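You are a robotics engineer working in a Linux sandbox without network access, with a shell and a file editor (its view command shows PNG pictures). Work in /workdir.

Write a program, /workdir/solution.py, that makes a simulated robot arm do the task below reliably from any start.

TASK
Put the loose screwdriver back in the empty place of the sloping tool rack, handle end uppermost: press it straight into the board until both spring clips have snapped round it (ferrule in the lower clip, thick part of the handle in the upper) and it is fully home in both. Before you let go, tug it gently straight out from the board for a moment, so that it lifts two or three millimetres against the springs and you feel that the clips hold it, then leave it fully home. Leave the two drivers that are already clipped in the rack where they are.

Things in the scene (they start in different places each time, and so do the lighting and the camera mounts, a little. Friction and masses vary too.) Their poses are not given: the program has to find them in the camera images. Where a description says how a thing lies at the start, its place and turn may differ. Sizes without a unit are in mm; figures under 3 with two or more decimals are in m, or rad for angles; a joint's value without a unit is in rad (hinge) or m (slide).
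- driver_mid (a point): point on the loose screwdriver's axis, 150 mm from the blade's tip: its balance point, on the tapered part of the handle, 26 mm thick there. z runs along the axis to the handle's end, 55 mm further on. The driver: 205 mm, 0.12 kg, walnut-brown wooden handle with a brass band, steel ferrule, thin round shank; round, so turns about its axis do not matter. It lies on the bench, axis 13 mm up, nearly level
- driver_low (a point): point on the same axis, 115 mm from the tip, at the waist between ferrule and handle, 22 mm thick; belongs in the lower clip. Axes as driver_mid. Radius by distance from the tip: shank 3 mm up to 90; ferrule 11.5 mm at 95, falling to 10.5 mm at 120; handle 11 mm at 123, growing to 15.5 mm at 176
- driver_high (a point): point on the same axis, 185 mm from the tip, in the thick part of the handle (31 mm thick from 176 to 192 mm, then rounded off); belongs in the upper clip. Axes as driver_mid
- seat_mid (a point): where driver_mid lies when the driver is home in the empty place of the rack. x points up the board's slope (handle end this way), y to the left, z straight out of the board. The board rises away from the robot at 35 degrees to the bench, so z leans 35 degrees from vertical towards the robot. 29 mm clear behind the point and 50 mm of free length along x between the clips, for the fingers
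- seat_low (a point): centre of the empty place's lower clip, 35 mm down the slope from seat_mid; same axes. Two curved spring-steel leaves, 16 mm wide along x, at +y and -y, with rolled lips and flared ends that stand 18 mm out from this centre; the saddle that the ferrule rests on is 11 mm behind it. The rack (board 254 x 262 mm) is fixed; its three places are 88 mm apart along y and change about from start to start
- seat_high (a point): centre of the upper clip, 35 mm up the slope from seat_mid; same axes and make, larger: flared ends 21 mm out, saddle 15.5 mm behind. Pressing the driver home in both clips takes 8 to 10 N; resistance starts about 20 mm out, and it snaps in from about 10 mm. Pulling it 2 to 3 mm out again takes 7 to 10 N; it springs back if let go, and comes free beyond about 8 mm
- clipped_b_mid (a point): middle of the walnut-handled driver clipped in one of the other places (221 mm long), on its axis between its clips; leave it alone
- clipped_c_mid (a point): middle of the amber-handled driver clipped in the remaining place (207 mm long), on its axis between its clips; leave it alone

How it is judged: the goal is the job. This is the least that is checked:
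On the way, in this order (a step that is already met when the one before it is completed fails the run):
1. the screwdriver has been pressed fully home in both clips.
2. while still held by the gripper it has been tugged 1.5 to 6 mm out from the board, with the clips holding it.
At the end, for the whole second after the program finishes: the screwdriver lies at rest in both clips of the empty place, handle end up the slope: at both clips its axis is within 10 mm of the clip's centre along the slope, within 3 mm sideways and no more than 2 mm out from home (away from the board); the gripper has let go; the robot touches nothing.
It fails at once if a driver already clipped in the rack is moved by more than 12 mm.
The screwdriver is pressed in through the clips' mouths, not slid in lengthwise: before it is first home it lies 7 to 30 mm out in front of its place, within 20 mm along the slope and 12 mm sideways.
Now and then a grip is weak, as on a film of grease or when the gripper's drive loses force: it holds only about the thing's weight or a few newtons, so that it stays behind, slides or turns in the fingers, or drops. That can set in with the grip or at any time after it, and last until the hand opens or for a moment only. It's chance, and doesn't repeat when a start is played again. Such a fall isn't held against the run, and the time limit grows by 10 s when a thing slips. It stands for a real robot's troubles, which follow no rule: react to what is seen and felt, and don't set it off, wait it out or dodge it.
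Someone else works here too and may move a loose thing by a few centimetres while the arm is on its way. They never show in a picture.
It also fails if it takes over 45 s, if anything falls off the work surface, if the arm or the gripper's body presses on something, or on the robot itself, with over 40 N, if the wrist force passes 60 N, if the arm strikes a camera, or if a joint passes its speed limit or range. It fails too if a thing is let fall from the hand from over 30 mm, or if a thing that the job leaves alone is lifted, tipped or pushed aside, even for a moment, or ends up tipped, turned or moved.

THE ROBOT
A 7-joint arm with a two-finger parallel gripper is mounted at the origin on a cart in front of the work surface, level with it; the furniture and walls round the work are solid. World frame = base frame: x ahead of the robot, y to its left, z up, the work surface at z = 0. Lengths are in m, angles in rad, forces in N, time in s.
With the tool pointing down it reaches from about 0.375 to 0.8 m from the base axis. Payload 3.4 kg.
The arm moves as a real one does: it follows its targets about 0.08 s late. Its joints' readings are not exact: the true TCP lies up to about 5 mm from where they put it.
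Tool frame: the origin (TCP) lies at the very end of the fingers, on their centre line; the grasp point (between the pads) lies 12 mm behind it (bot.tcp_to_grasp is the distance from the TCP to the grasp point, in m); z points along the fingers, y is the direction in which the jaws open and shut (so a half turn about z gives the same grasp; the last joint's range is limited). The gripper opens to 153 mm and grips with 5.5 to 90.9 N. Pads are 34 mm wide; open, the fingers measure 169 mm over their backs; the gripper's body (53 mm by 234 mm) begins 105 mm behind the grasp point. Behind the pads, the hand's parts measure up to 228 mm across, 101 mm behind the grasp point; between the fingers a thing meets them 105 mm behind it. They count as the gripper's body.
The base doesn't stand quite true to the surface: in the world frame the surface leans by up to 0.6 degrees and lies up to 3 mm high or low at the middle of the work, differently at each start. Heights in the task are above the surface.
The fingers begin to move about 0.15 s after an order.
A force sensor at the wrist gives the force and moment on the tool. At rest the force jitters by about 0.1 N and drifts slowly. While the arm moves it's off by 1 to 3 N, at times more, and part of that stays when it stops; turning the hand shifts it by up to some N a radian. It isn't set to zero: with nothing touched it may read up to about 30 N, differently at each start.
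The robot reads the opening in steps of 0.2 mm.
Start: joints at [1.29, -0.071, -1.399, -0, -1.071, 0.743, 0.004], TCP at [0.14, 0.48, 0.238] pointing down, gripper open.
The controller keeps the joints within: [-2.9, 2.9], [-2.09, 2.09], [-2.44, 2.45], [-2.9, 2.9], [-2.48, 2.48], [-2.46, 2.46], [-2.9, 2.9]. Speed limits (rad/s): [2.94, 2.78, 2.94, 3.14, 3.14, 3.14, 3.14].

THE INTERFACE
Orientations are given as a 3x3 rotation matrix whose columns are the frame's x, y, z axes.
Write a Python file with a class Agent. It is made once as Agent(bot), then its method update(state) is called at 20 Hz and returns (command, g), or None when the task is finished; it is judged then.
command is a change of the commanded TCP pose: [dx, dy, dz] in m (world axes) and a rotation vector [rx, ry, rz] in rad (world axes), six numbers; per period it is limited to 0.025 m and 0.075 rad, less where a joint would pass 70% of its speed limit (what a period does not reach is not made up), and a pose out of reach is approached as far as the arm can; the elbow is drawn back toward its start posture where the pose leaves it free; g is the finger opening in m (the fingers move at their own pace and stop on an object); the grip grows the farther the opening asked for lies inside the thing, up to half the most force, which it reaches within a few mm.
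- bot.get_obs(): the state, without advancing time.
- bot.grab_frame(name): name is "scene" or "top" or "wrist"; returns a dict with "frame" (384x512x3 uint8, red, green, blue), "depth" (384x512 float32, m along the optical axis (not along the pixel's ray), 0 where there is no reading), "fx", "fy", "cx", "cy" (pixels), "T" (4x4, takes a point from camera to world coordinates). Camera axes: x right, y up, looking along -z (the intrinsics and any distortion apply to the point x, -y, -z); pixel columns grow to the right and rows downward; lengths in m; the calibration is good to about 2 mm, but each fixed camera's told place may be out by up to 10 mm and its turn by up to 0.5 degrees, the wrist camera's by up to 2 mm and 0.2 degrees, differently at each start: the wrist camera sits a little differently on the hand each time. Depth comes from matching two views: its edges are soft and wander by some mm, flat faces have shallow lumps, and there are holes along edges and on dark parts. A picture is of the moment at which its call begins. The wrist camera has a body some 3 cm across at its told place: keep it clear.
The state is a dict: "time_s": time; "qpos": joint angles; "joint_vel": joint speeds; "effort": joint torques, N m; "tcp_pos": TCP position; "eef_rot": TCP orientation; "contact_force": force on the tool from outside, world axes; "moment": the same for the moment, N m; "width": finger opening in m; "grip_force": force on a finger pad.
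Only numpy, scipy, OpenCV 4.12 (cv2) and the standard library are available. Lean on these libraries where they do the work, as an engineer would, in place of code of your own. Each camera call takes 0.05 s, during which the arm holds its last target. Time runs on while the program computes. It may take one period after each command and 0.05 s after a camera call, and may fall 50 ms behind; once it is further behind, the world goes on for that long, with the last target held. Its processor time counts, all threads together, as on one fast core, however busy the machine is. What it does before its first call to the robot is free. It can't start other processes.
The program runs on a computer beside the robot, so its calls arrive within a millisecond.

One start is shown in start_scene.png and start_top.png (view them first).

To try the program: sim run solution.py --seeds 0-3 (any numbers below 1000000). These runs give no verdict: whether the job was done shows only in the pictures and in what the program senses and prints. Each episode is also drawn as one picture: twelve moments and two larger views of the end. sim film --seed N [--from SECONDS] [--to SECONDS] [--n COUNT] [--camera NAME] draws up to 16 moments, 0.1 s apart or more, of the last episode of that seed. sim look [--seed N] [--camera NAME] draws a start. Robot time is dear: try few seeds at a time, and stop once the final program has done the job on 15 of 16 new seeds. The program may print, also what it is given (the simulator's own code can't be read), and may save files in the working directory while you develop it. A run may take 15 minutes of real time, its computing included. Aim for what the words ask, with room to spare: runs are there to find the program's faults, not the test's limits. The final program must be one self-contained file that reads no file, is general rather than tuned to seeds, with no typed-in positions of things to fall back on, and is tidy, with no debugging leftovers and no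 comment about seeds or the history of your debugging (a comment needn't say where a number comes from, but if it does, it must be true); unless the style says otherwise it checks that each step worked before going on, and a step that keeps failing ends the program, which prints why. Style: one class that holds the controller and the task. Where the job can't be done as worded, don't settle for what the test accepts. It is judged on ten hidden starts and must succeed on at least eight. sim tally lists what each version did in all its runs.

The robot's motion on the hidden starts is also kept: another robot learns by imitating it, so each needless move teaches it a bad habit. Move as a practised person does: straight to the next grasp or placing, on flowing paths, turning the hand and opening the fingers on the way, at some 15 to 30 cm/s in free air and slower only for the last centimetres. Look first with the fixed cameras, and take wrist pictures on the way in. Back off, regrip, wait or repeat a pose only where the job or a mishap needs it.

View /workdir/start_scene.png

View /workdir/start_top.png

```bash
cd /workdir; ls -la; sim --help; sim run --help; nproc; python3 -c "import matplotlib; print('mpl')"
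```

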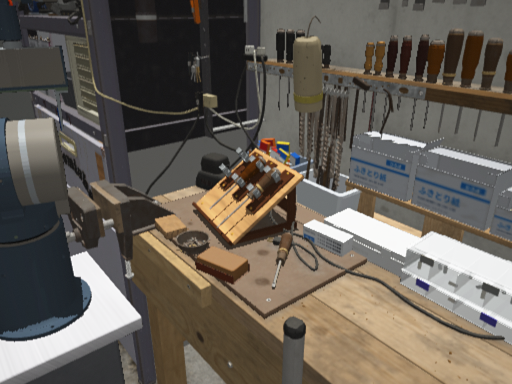

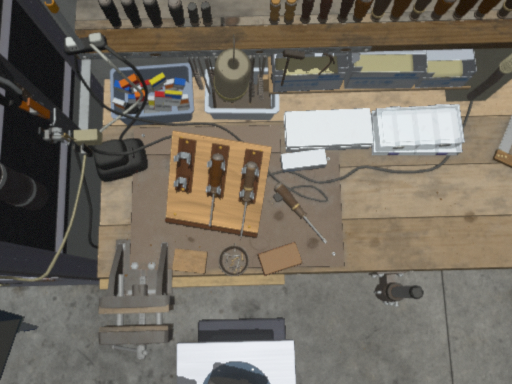

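```text
total 580
drwxr-xr-x  3 agent agent   4096 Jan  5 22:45 .
drwxr-xr-x 23 root  root    4096 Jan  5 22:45 ..
drwxr-xr-x  2 agent agent   4096 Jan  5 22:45 pics
-rw-r--r--  1 agent agent 288024 Jan  1  1970 start_scene.png
-rw-r--r--  1 agent agent 288330 Jan  1  1970 start_top.png
usage: sim [-h] {run,look,film,tally} ...

positional arguments:
  {run,look,film,tally}

options:
  -h, --help            show this help message and exit
usage: sim run [-h] [--seeds SEEDS] [--film] program

positional arguments:
  program

options:
  -h, --help     show this help message and exit
  --seeds SEEDS
  --film
4
Traceback (most recent call last):
  File "<string>", line 1, in <module>
    import matplotlib; print('mpl')
    ^^^^^^^^^^^^^^^^^
ModuleNotFoundError: No module named 'matplotlib'
```

```bash
cd /workdir; mkdir -p d; sim look --help; cat > cap.py <<'E'
import numpy as np, pickle, os, time
class Agent:
    def __init__(s,bot):
        s.bot=bot
    def update(s,st):
        d={n:s.bot.grab_frame(n) for n in ("top","scene","wrist")}
        d['st']=st
        k='%08x'%(int(d['top']['frame'].astype(np.int64).sum()))
        print(k,st,[a for a in dir(s.bot) if a[0]!='_'],s.bot.tcp_to_grasp)
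        for n in ("top","scene","wrist"): print(n,{a:b for a,b in d[n].items() if a not in('frame','depth')})
        pickle.dump(d,open('d/cap_%s.pkl'%k,'wb'))
        return None
E
time sim run cap.py --seeds 0-7 > cap.log; head -70 cap.log; grep -o '[0-9a-f]\{8\} {.time' cap.log; ls d pics
```

```text
usage: sim look [-h] [--seed SEED] [--camera CAMERA]

options:
  -h, --help       show this help message and exit
  --seed SEED
  --camera CAMERA
seed 0: ran (1.45 s)
  peaks (forces smoothed over 0.04 s; joint_speed as a share of its limit): {'wrist_N': 0.04, 'joint_speed': 0.0}
  printed:
    03b3ae11 {'time_s': 0.0, 'qpos': array([ 1.28969294e+00, -7.04804080e-02, -1.39860242e+00,  8.58696806e-05,
           -1.07123926e+00,  7.42758523e-01,  3.71455990e-03]), 'joint_vel': array([-9.84766619e-04, -4.23819883e-04, -6.21244368e-04,  7.42735223e-05,
            4.94742457e-04,  1.97197099e-03,  1.08381914e-04]), 'effort': array([-3.21554143e-02, -3.76243053e+01,  4.32640953e+01, -1.45279385e+00,
            3.17940787e+00,  5.71964910e-02,  7.61725945e-03]), 'tcp_pos': array([0.14042324, 0.47976121, 0.23830364]), 'eef_rot': array([[-2.80962850e-01, -9.59718618e-01, -2.26310380e-04],
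           [-9.59718500e-01,  2.80962929e-01, -4.83335587e-04],
           [ 5.27450989e-04,  8.13949145e-05, -9.99999858e-01]]), 'contact_force': array([ 2.7463637 ,  5.08855768, -8.51121657]), 'moment': array([ 0.21780928, -0.02488537,  0.05385015]), 'grip_force': 0.0, 'width': 0.15283} ['PlanningError', 'get_obs', 'grab_frame', 'tcp_to_grasp'] 0.0115
    top {'fx': 500.21467113104217, 'fy': 500.21467113104217, 'cx': 251.318657245778, 'cy': 189.775707041966, 'T': array([[-2.49190105e-04,  9.84317058e-01, -1.76408238e-01,
             3.08037350e-01],
           [-9.99993635e-01, -8.73135483e-04, -3.45932615e-03,
            -4.70163099e-02],
           [-3.55910203e-03,  1.76406253e-01,  9.84311011e-01,
             1.42234278e+00],
           [ 0.00000000e+00,  0.00000000e+00,  0.00000000e+00,
             1.00000000e+00]])}
    scene {'fx': 419.27058753879476, 'fy': 419.27058753879476, 'cx': 252.50956432755513, 'cy': 190.05157526135287, 'T': array([[ 0.77413444,  0.28721853, -0.56411114, -0.0829377 ],
           [-0.63197336,  0.29941026, -0.71481688, -0.82992018],
           [-0.036408  ,  0.90986758,  0.41329825,  0.56665605],
           [ 0.        ,  0.        ,  0.        ,  1.        ]])}
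    wrist {'fx': 295.54874130267683, 'fy': 295.54874130267683, 'cx': 253.45321949029125, 'cy': 191.15736415284664, 'T': array([[ 9.59764622e-01,  2.71260518e-01,  7.25920180e-02,
             1.77456005e-01],
           [-2.80805729e-01,  9.27242797e-01,  2.47727547e-01,
             5.57476556e-01],
           [-1.11723215e-04, -2.58144390e-01,  9.66106341e-01,
             4.44715022e-01],
           [ 0.00000000e+00,  0.00000000e+00,  0.00000000e+00,
             1.00000000e+00]])}
seed 1: ran (1.45 s)
  peaks (forces smoothed over 0.04 s; joint_speed as a share of its limit): {'wrist_N': 0.03, 'joint_speed': 0.0}
  printed:
    039ffd72 {'time_s': 0.0, 'qpos': array([ 1.28970563e+00, -7.04757741e-02, -1.39861523e+00,  8.01778431e-05,
           -1.07123779e+00,  7.42788055e-01,  3.69604194e-03]), 'joint_vel': array([-9.07292054e-04, -8.44916049e-05,  1.58635357e-03,  9.38403066e-04,
            6.32215497e-04,  6.75751506e-04,  6.16551830e-04]), 'effort': array([-3.29439798e-01, -3.71229872e+01,  4.32509049e+01, -1.89957411e+00,
            3.24459303e+00,  2.92381267e-02,  7.50182058e-03]), 'tcp_pos': array([0.1404155 , 0.47974732, 0.23829485]), 'eef_rot': array([[-2.80934205e-01, -9.59727002e-01, -2.33618482e-04],
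           [-9.59726859e-01,  2.80934292e-01, -5.28586801e-04],
           [ 5.72930468e-04,  7.57118199e-05, -9.99999833e-01]]), 'contact_force': array([ 0.70529114, -4.98650466, -2.19838644]), 'moment': array([ 0.00855465, -0.03024113,  0.05731476]), 'grip_force': 0.0, 'width': 0.15283} ['PlanningError', 'get_obs', 'grab_frame', 'tcp_to_grasp'] 0.0115
    top {'fx': 500.21467113104217, 'fy': 500.21467113104217, 'cx': 251.318657245778, 'cy': 189.775707041966, 'T': array([[-0.01893858,  0.98931872, -0.14453303,  0.31431713],
           [-0.99981891, -0.01846999,  0.00458334, -0.047507  ],
           [ 0.00186486,  0.14459366,  0.98948936,  1.41357294],
           [ 0.        ,  0.        ,  0.        ,  1.        ]])}
    scene {'fx': 419.27058753879476, 'fy': 419.27058753879476, 'cx': 252.50956432755513, 'cy': 190.05157526135287, 'T': array([[ 0.77681549,  0.27254045, -0.56769658, -0.06041852],
           [-0.6296516 ,  0.32209025, -0.70696303, -0.80688971],
           [-0.00982649,  0.90663089,  0.42181022,  0.57217219],
           [ 0.        ,  0.        ,  0.        ,  1.        ]])}
    wrist {'fx': 295.54874130267683, 'fy': 295.54874130267683, 'cx': 253.45321949029125, 'cy': 191.15736415284664, 'T': array([[ 9.59765835e-01,  2.71255560e-01,  7.25945071e-02,
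             1.77450910e-01],
           [-2.80801582e-01,  9.27243573e-01,  2.47729343e-01,
             5.57476487e-01],
           [-1.14828293e-04, -2.58146813e-01,  9.66105693e-01,
             4.44715473e-01],
           [ 0.00000000e+00,  0.00000000e+00,  0.00000000e+00,
             1.00000000e+00]])}
seed 2: ran (1.45 s)
  peaks (forces smoothed over 0.04 s; joint_speed as a share of its limit): {'wrist_N': 0.03, 'joint_speed': 0.0}
  printed:
    03bba7fe {'time_s': 0.0, 'qpos': array([ 1.28971355e+00, -7.04716948e-02, -1.39951807e+00,  8.36995080e-05,
           -1.07124449e+00,  7.42788704e-01,  3.70208178e-03]), 'joint_vel': array([ 0.00075567,  0.00037961,  0.00036544, -0.00081395,  0.00049241,
            0.00010386,  0.00018066]), 'effort': array([ 3.99427494e-02, -3.77313097e+01,  4.12454083e+01, -1.82897515e+00,
            3.16018419e+00,  6.84858969e-02, -1.27092456e-03]), 'tcp_pos': array([0.14031576, 0.47942231, 0.23782183]), 'eef_rot': array([[-2.80931330e-01, -9.59727746e-01, -4.90511604e-04],
           [-9.59726719e-01,  2.80931748e-01, -1.40602593e-03],
           [ 1.48720238e-03,  7.57603566e-05, -9.99998891e-01]]), 'contact_force': array([-0.20703676, -1.7888177 , -7.34013867]), 'moment': array([-0.0280021 , -0.10204042,  0.02453082]), 'grip_force': 0.0, 'width': 0.15283} ['PlanningError', 'get_obs', 'grab_frame', 'tcp_to_grasp'] 0.0115
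    top {'fx': 500.21467113104217, 'fy': 500.21467113104217, 'cx': 251.318657245778, 'cy': 189.775707041966, 'T': array([[-0.02964446,  0.98398243, -0.17578332,  0.28985685],
           [-0.9994338 , -0.03197876, -0.01046094, -0.06774178],
           [-0.01591471,  0.17537369,  0.9843733 ,  1.44417916],
           [ 0.        ,  0.        ,  0.        ,  1.        ]])}
    scene {'fx': 419.27058753879476, 'fy': 419.27058753879476, 'cx': 252.50956432755513, 'cy': 190.05157526135287, 'T': array([[ 0.77998935,  0.2622046 , -0.56821243, -0.08998583],
           [-0.62579158,  0.32502594, -0.70904375, -0.82778033],
           [-0.00123075,  0.90862912,  0.4176022 ,  0.56577412],
03b3ae11 {'time
039ffd72 {'time
03bba7fe {'time
03a913ae {'time
03c28a9e {'time
039e50fc {'time
034ebf68 {'time
03434ac5 {'time
d:
cap_03434ac5.pkl
cap_034ebf68.pkl
cap_039e50fc.pkl
cap_039ffd72.pkl
cap_03a913ae.pkl
cap_03b3ae11.pkl
cap_03bba7fe.pkl
cap_03c28a9e.pkl

pics:

real	0m21.552s
user	0m0.031s
sys	0m0.005s
```

```bash
cd /workdir; i=0; for k in $(grep -o '[0-9a-f]\{8\} {.time' cap.log | cut -c1-8); do mv d/cap_$k.pkl d/s$i.pkl; i=$((i+1)); done; tail -5 cap.log; ls . pics
cat > u.py <<'E'
import numpy as np, cv2, pickle
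def load(i): return pickle.load(open(f'd/s{i}.pkl','rb'))
def cloud(f):
    d=f['depth']; v,u=np.indices(d.shape)
    p=np.stack([(u-f['cx'])/f['fx']*d,-(v-f['cy'])/f['fy']*d,-d],-1)
    return p@f['T'][:3,:3].T+f['T'][:3,3]
def hm(f,lo=-.01,hi=.2):
    z=cloud(f)[...,2]; im=cv2.applyColorMap(np.clip((z-lo)/(hi-lo)*255,0,255).astype(np.uint8),cv2.COLORMAP_TURBO); im[f['depth']==0]=0; return im
def up(a,k): return cv2.resize(a,None,fx=k,fy=k,interpolation=cv2.INTER_CUBIC)
def grid(l,n):
    l=list(l)
    while len(l)%n: l.append(l[0]*0)
    return np.vstack([np.hstack(l[i:i+n]) for i in range(0,len(l),n)])
E
python3 -c "
from u import *
D=[load(i) for i in range(8)]
cv2.imwrite('a.png',grid([up(d['top']['frame'][90:300,110:400,::-1],2) for d in D],3))
f=D[0]['top']
cv2.imwrite('b.png',grid([up(x[110:290,140:360],4) for x in (f['frame'][...,::-1],hm(f),hm(f,-.01,.04))]+[up(D[0]['scene']['frame'][130:310,150:370,::-1],4)],2))
"
```

View /workdir/a.png

View /workdir/b.png

```text
           [-1.05616009e-04, -2.59027473e-01,  9.65869948e-01,
             4.44157845e-01],
           [ 0.00000000e+00,  0.00000000e+00,  0.00000000e+00,
             1.00000000e+00]])}
8 run
.:
cap.log
cap.py
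d
pics
start_scene.png
start_top.png

pics:
```

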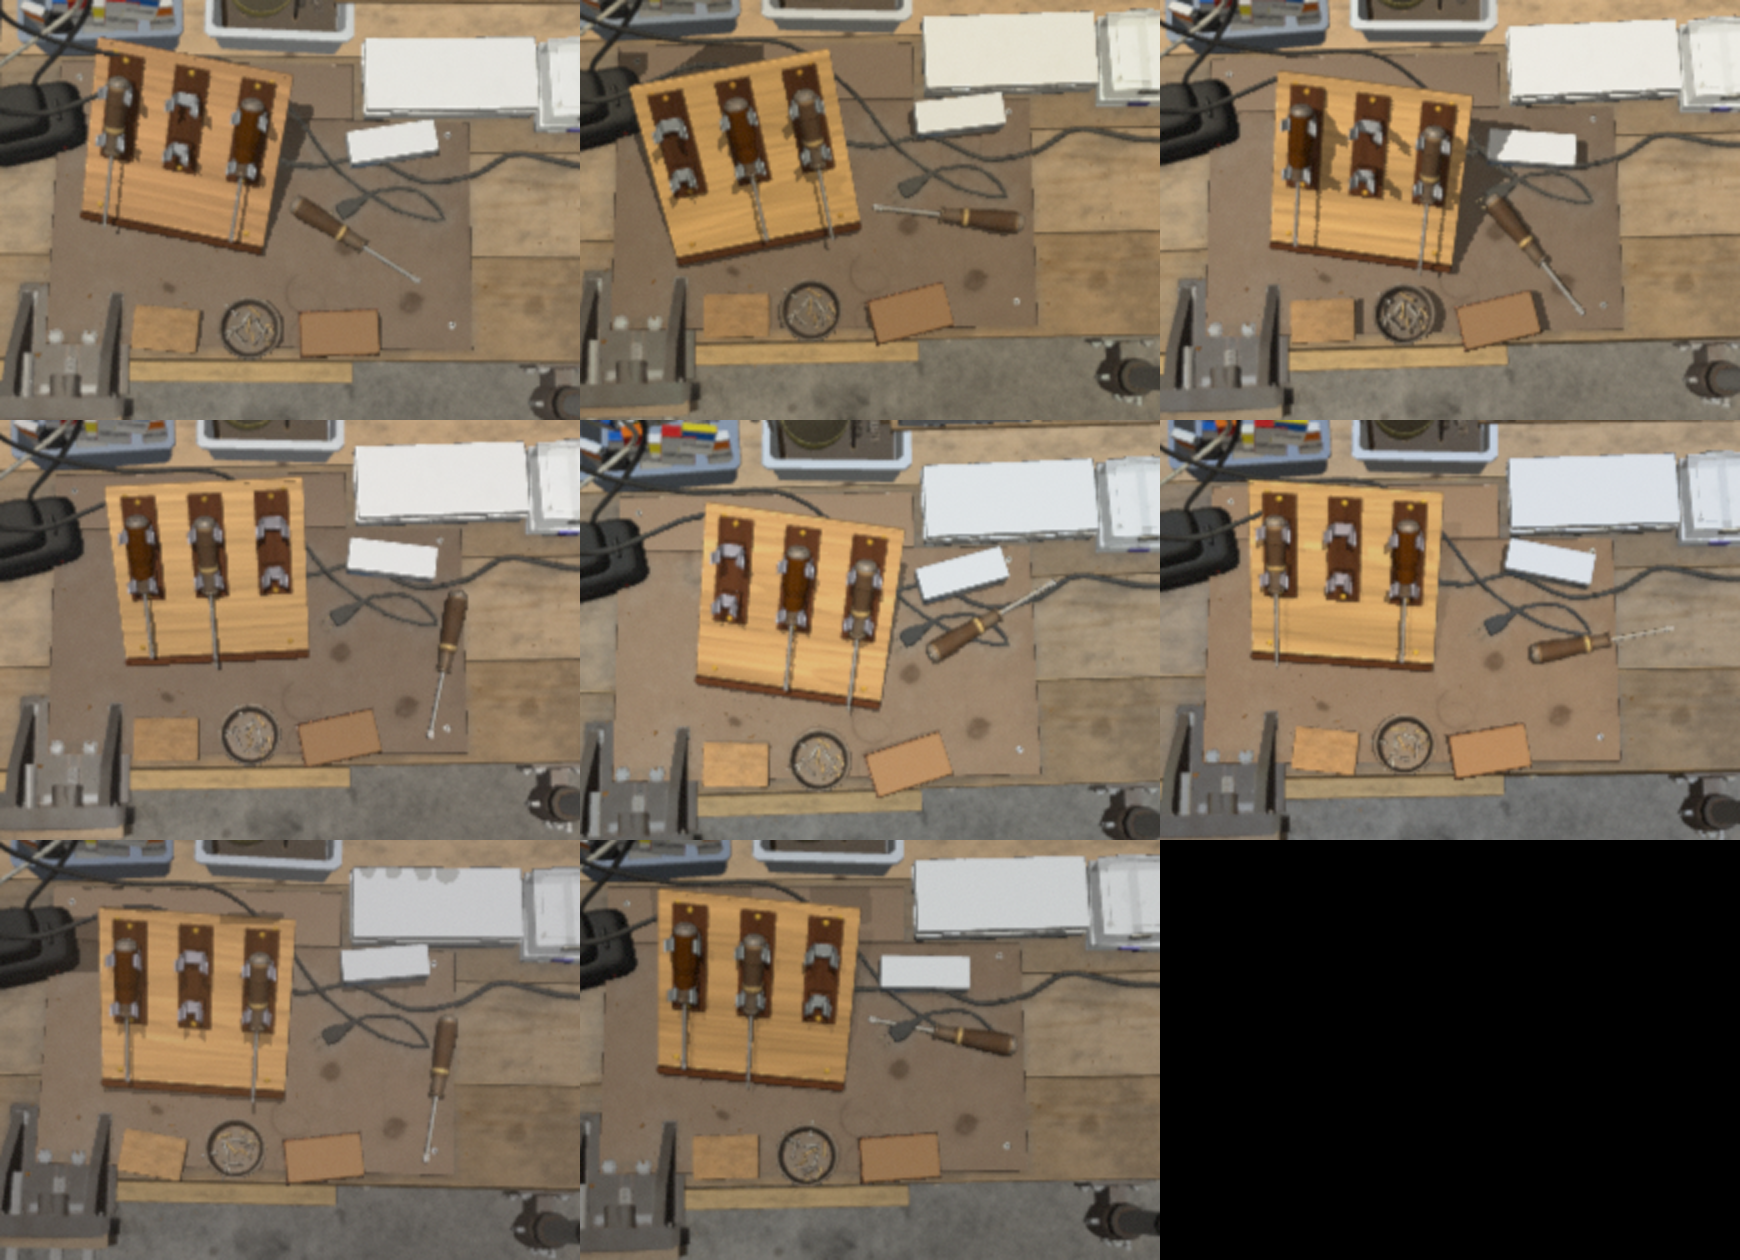

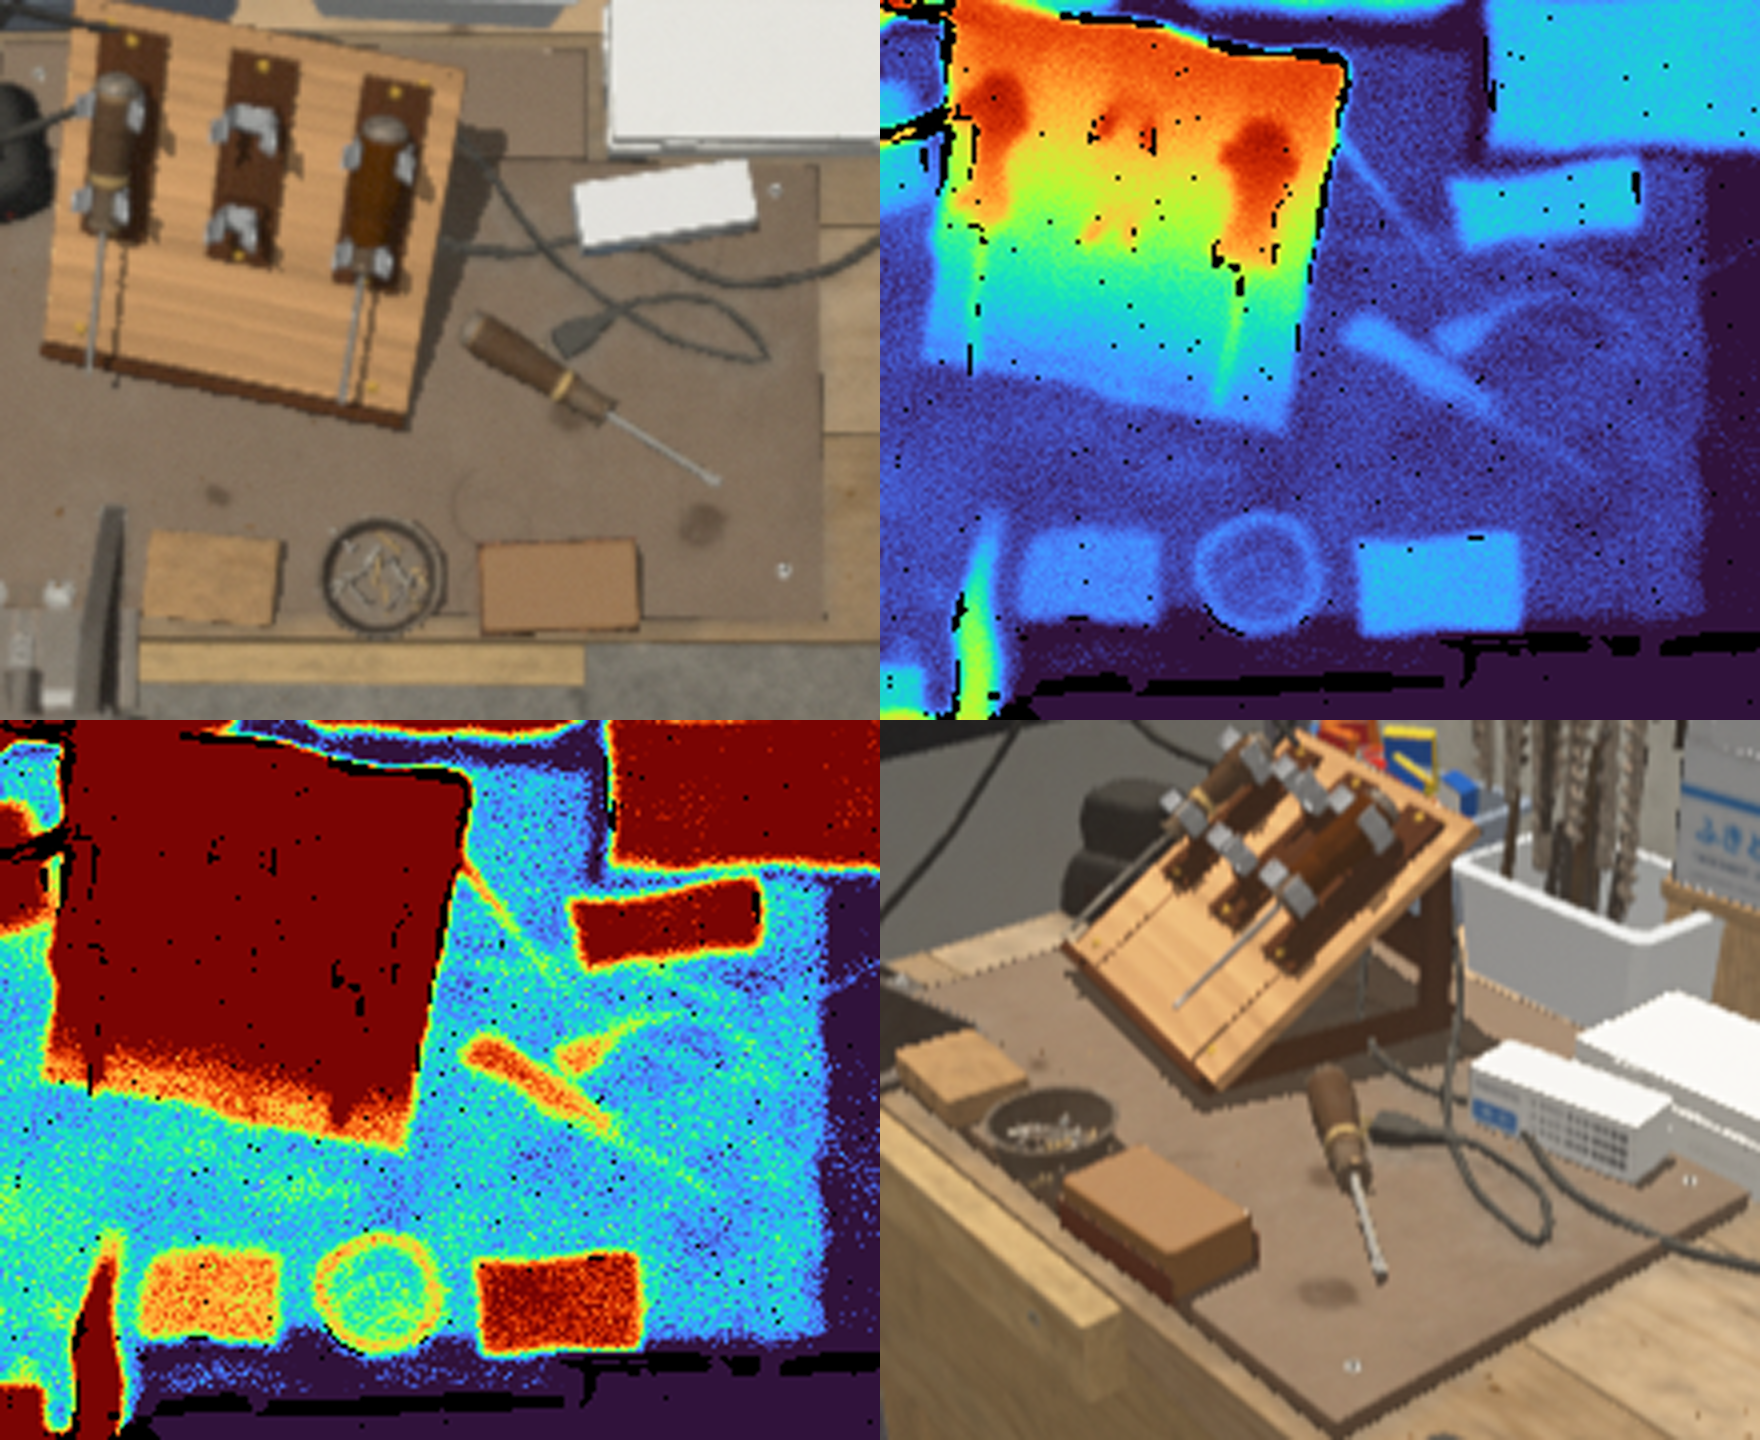

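```bash
cd /workdir; cat > r.py <<'E'
from u import *
from scipy import ndimage as ni
def rack(f):
    P=cloud(f); ok=f['depth']>0
    m=ok&(P[...,2]>.03)&(P[...,2]<.25)&(np.hypot(P[...,0],P[...,1])<.9)&(P[...,0]>.3)&(abs(P[...,1])<.4)
    Q=P[m]; best=(0,)
    s=np.radians(35)
    for yaw in np.radians(np.arange(-40,41,2)):
        n=np.array([-np.sin(s)*np.cos(yaw),-np.sin(s)*np.sin(yaw),np.cos(s)])
        h,e=np.histogram(Q@n,np.arange(-.7,.2,.003)); h=np.convolve(h,[1,1,1],'same')
        if h.max()>best[0]: best=(h.max(),n,e[h.argmax()]+.0015)
    _,n,d=best
    for it in range(3):
        k=ni.binary_opening(ni.binary_closing(m&(abs(P@n-d)<.005))); l,_=ni.label(k); k=l==np.argmax(np.bincount(l.ravel())[1:])+1
        k&=m&(abs(P@n-d)<.005)
        c=P[k].mean(0); n=np.linalg.svd(P[k]-c,full_matrices=False)[2][2]; n*=np.sign(n[2]); d=c@n
    y=np.cross(n,[0,0,1]); y/=np.linalg.norm(y); R=np.c_[np.cross(y,n),y,n]
    L=(P[k]-c)@R; r=cv2.minAreaRect(L[:,:2].astype(np.float32))
    c=c+R[:,:2]@r[0]
    print(c.round(3),np.degrees([np.arccos(n[2]),np.arctan2(-n[1],-n[0])]).round(1),np.round(r[1],3),round(r[2],1))
    return c,R
def ortho(f,c,R,h=.15,res=.0005,z=0):
    a=np.arange(h,-h,-res); X,Y=np.meshgrid(a,a,indexing='ij')
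    W=c+X[...,None]*R[:,0]+Y[...,None]*R[:,1]+z*R[:,2]
    p=(W-f['T'][:3,3])@f['T'][:3,:3]
    u=(f['cx']+f['fx']*p[...,0]/-p[...,2]).astype('f4'); v=(f['cy']-f['fy']*p[...,1]/-p[...,2]).astype('f4')
    H=((cloud(f)-c)@R[:,2]).astype('f4'); H[f['depth']==0]=-1
    return cv2.remap(f['frame'][...,::-1],u,v,cv2.INTER_CUBIC),cv2.applyColorMap(np.clip((cv2.remap(H,u,v,0)+.01)/.07*255,0,255).astype('u1'),cv2.COLORMAP_TURBO)
if __name__=='__main__':
    o=[]
    for i in range(8):
        f=load(i)['top']; c,R=rack(f); o+=ortho(f,c,R,res=.00075)
    cv2.imwrite('a.png',grid(o,4))
    d=load(0); f=d['top']
    cv2.imwrite('b.png',up(grid([f['frame'][...,::-1],hm(f,0,.8),d['wrist']['frame'][...,::-1],hm(d['scene'],0,.8)],2),1.5))
    for n,pts in (('top',[(232,70),(85,135),(415,292),(130,305)]),('scene',[(308,105),(308,45),(293,330),(210,100)])):
        P=cloud(d[n]); print([P[v,u].round(3) for u,v in pts])
E
python3 r.py
```

View /workdir/a.png

View /workdir/b.png

```text
[0.622 0.093 0.098] [ 35.2 -11.3] [0.25  0.255] 1.2
[0.577 0.1   0.096] [34.8 11.4] [0.238 0.259] 0.4
[0.57  0.049 0.1  ] [ 35.7 -10.1] [0.258 0.249] 1.3
[0.594 0.043 0.097] [36.   0.1] [0.243 0.253] 1.6
[0.578 0.025 0.092] [ 34.7 -10. ] [0.227 0.259] 0.7
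[0.609 0.079 0.097] [35.2 -4.2] [0.256 0.239] 89.8
[0.573 0.056 0.099] [35.  -1.8] [0.248 0.251] 0.7
[0.589 0.064 0.099] [36.  -5.3] [0.25  0.248] 88.9
[array([ 0.714, -0.006,  0.494]), array([0.646, 0.352, 0.276]), array([ 0.276, -0.458,  0.124]), array([ 0.234,  0.317, -0.092])]
[array([0.819, 0.031, 0.276]), array([ 0.715, -0.065,  0.459]), array([ 0.257, -0.483,  0.116]), array([-0.083, -0.83 ,  0.567])]
```

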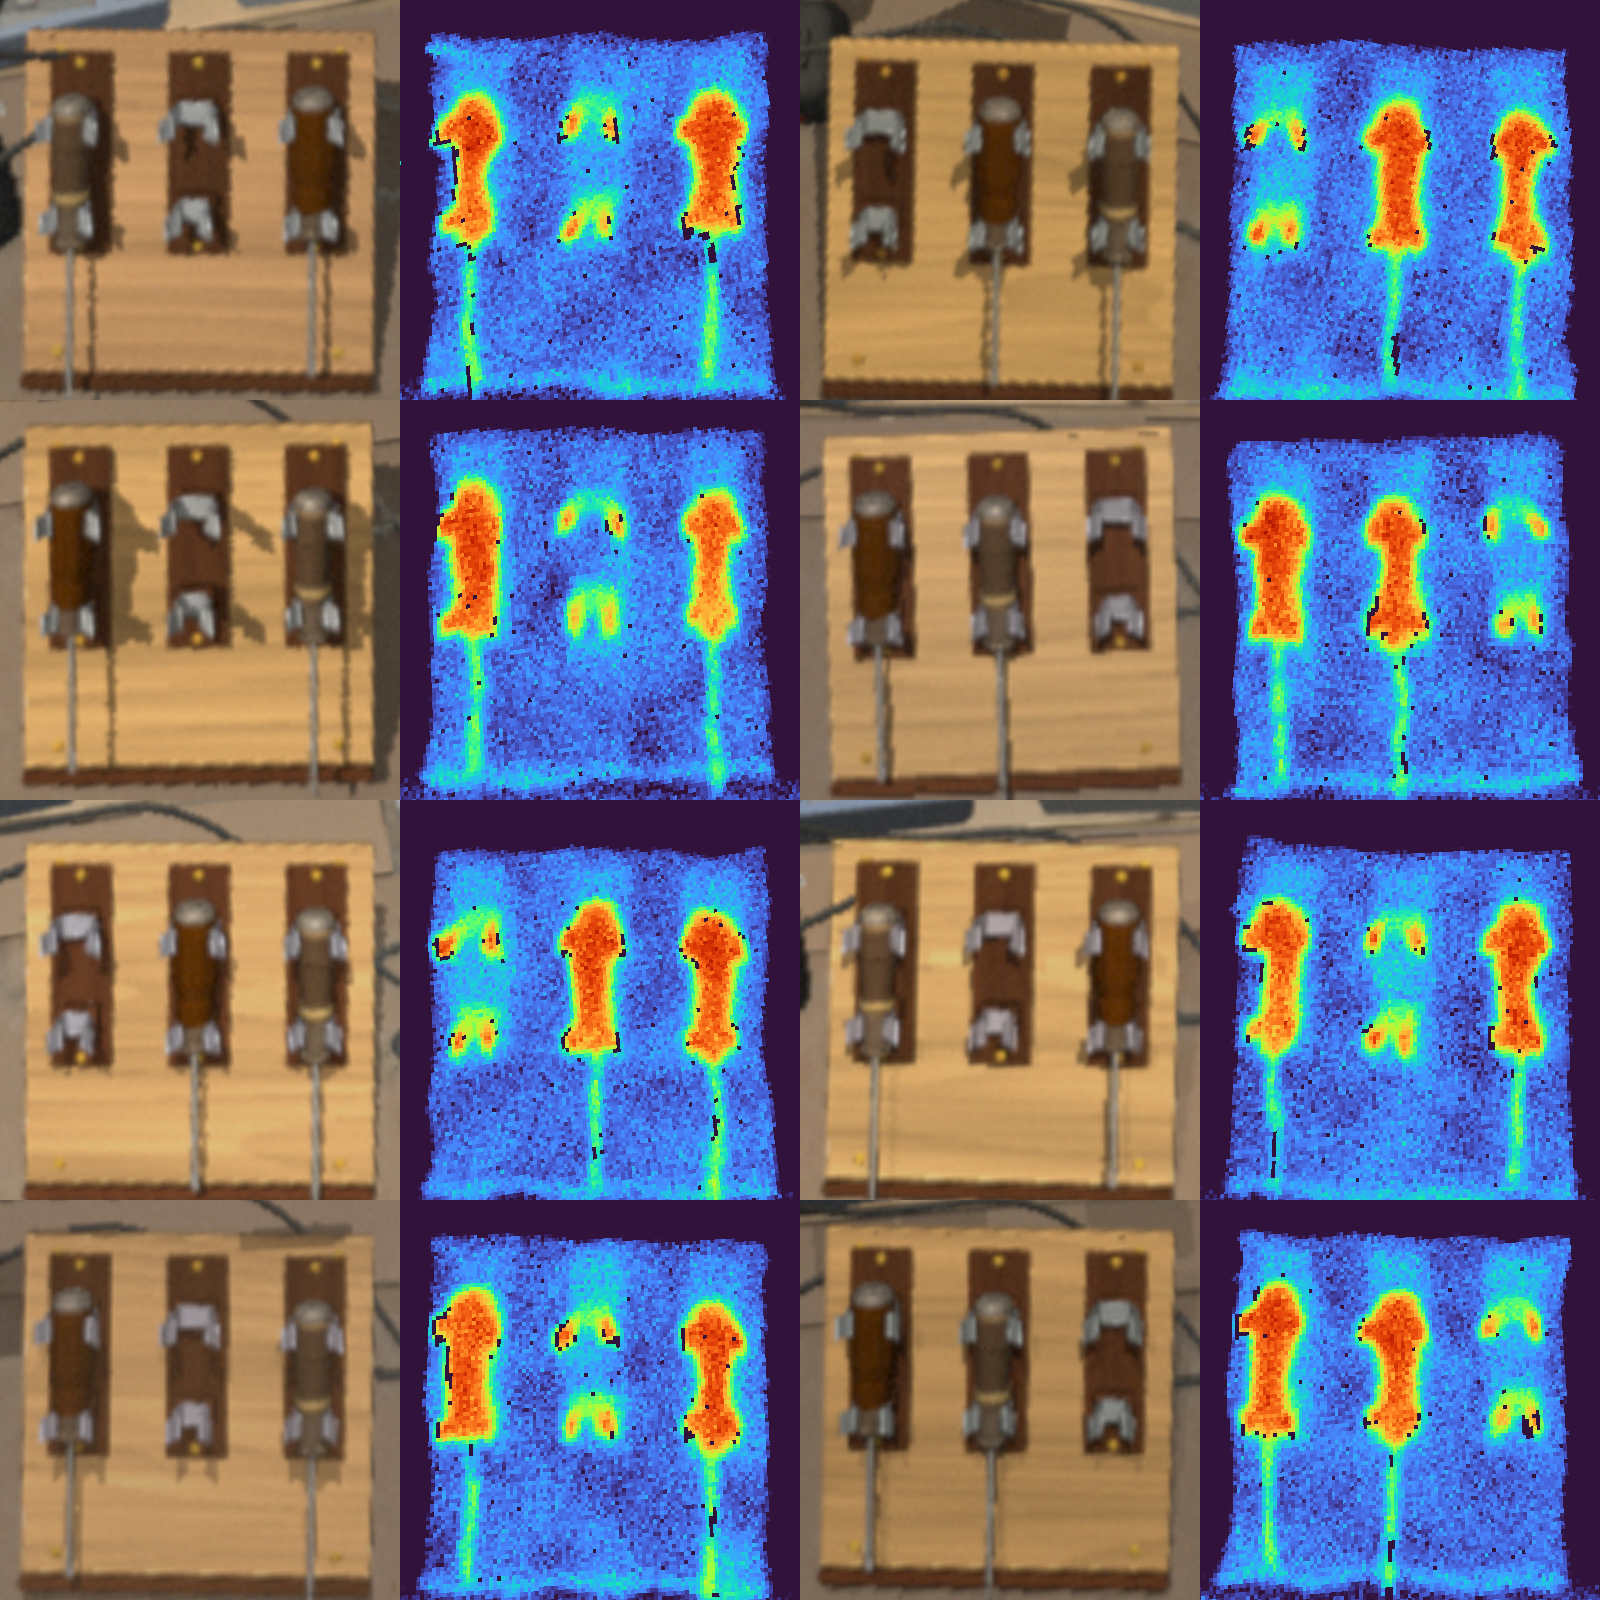

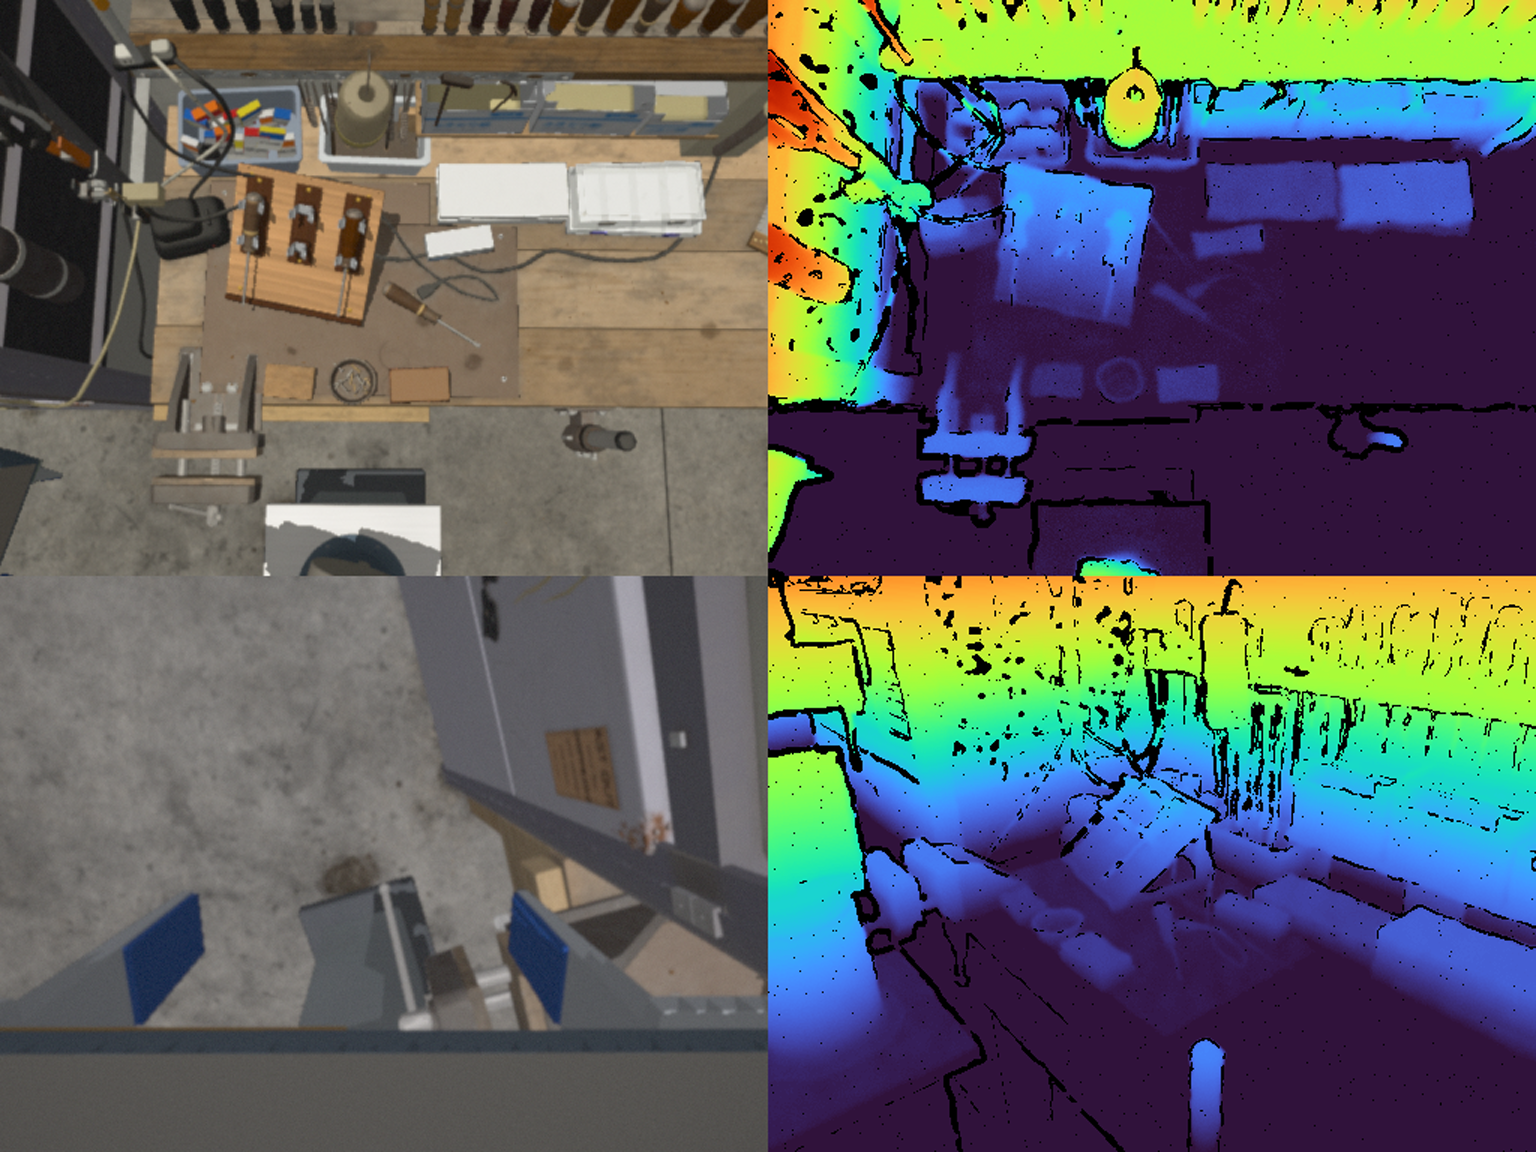

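```bash
cd /workdir; cat > dd.py <<'E'
from u import *
import time
S=np.array([0,89,95,120,123,176,192,200,205])*1e-3-.15
RAD=np.array([3,3,11.5,10.5,11,15.5,15.5,11.5,3])*1e-3
def proj(f,W):
    p=(W-f['T'][:3,3])@f['T'][:3,:3]
    return (f['cx']+f['fx']*p[...,0]/-p[...,2]).astype('f4'),(f['cy']-f['fy']*p[...,1]/-p[...,2]).astype('f4')
def driver(f):
    P=cloud(f); ok=f['depth']>0
    Q=P[ok&(abs(P[...,2])<.03)&(P[...,0]>.35)&(P[...,0]<.7)&(abs(P[...,1])<.3)]
    A=np.c_[Q[:,:2],np.ones(len(Q))]; k=abs(Q[:,2]-np.median(Q[:,2]))<.008
    for _ in range(3):
        w=np.linalg.lstsq(A[k],Q[k,2],rcond=None)[0]; k=abs(A@w-Q[:,2])<.005
    H=(P[...,2]-P[...,:2]@w[:2]-w[2]).astype('f4'); H[~ok]=0
    res=.003
    X,Y=np.meshgrid(np.arange(.25,.9,res),np.arange(-.6,.5,res),indexing='ij')
    W=np.stack([X,Y,w[0]*X+w[1]*Y+w[2]+.018],-1); u,v=proj(f,W)
    h=np.clip(cv2.remap(H,u,v,1),0,.05); c=cv2.remap(f['frame'],u,v,1)
    a=np.arange(-27,28)*res; gx,gy=np.meshgrid(a,a,indexing='ij'); out=[]
    for yaw in np.radians(np.arange(0,360,7.5)):
        s=gx*np.cos(yaw)+gy*np.sin(yaw); t=-gx*np.sin(yaw)+gy*np.cos(yaw)
        r=np.interp(s,S,RAD,0,0); T=cv2.GaussianBlur(np.where(abs(t)<r,.013+np.sqrt(np.maximum(r*r-t*t,0)),0).astype('f4'),(0,0),1.2)
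        M=((abs(t)<.028)&(abs(s)<.075)).astype('f4')
        e=(cv2.filter2D(h*h,-1,M)-2*cv2.filter2D(h,-1,T*M)+(T*T*M).sum())/(T*T*M).sum()
        out.append(e)
    out=np.array(out); k,i,j=np.unravel_index(out.argmin(),out.shape)
    m=out.min(0); m[max(i-20,0):i+20,max(j-20,0):j+20]=9
    print(w.round(4),W[i,j].round(3),k*7.5,'best',out.min().round(3),'flip',out[np.arange(k+20,k+29)%48,i-10:i+10,j-10:j+10].min().round(3),'other',m.min().round(3))
    return W[i,j]-[0,0,.005],np.radians(k*7.5)
if __name__=='__main__':
  for i in range(8):
    f=load(i)['top']; t=time.process_time(); driver(f); print(time.process_time()-t)
E
python3 dd.py; sim look --seed 10 --camera top
```

```text
[-0.003   0.0054  0.0054] [ 0.529 -0.102  0.021] 60.0 best 0.125 flip 0.225 other 0.526
0.407751405
[-0.0113  0.0047  0.0033] [ 0.49  -0.228  0.015] 262.5 best 0.052 flip 0.196 other 0.446
0.3686208019999999
[0.0035 0.007  0.0061] [ 0.511 -0.147  0.025] 37.5 best 0.145 flip 0.305 other 0.488
0.3742474629999999
[ 0.0083 -0.0049 -0.0026] [ 0.526 -0.297  0.021] 345.0 best 0.087 flip 0.253 other 0.493
0.3722402549999999
[-0.0099 -0.0011 -0.0006] [ 0.532 -0.201  0.012] 120.0 best 0.097 flip 0.245 other 0.513
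0.375453515
[ 0.001   0.0072 -0.0026] [ 0.505 -0.237  0.014] 97.5 best 0.081 flip 0.193 other 0.396
0.37780907600000013
[-0.0016 -0.007   0.0063] [ 0.526 -0.294  0.026] 352.5 best 0.063 flip 0.278 other 0.417
0.37627571500000023
[ 0.0131  0.007  -0.0015] [ 0.538 -0.24   0.022] 255.0 best 0.093 flip 0.264 other 0.402
0.38244838700000017
picture: /workdir/pics/look_1.png
```

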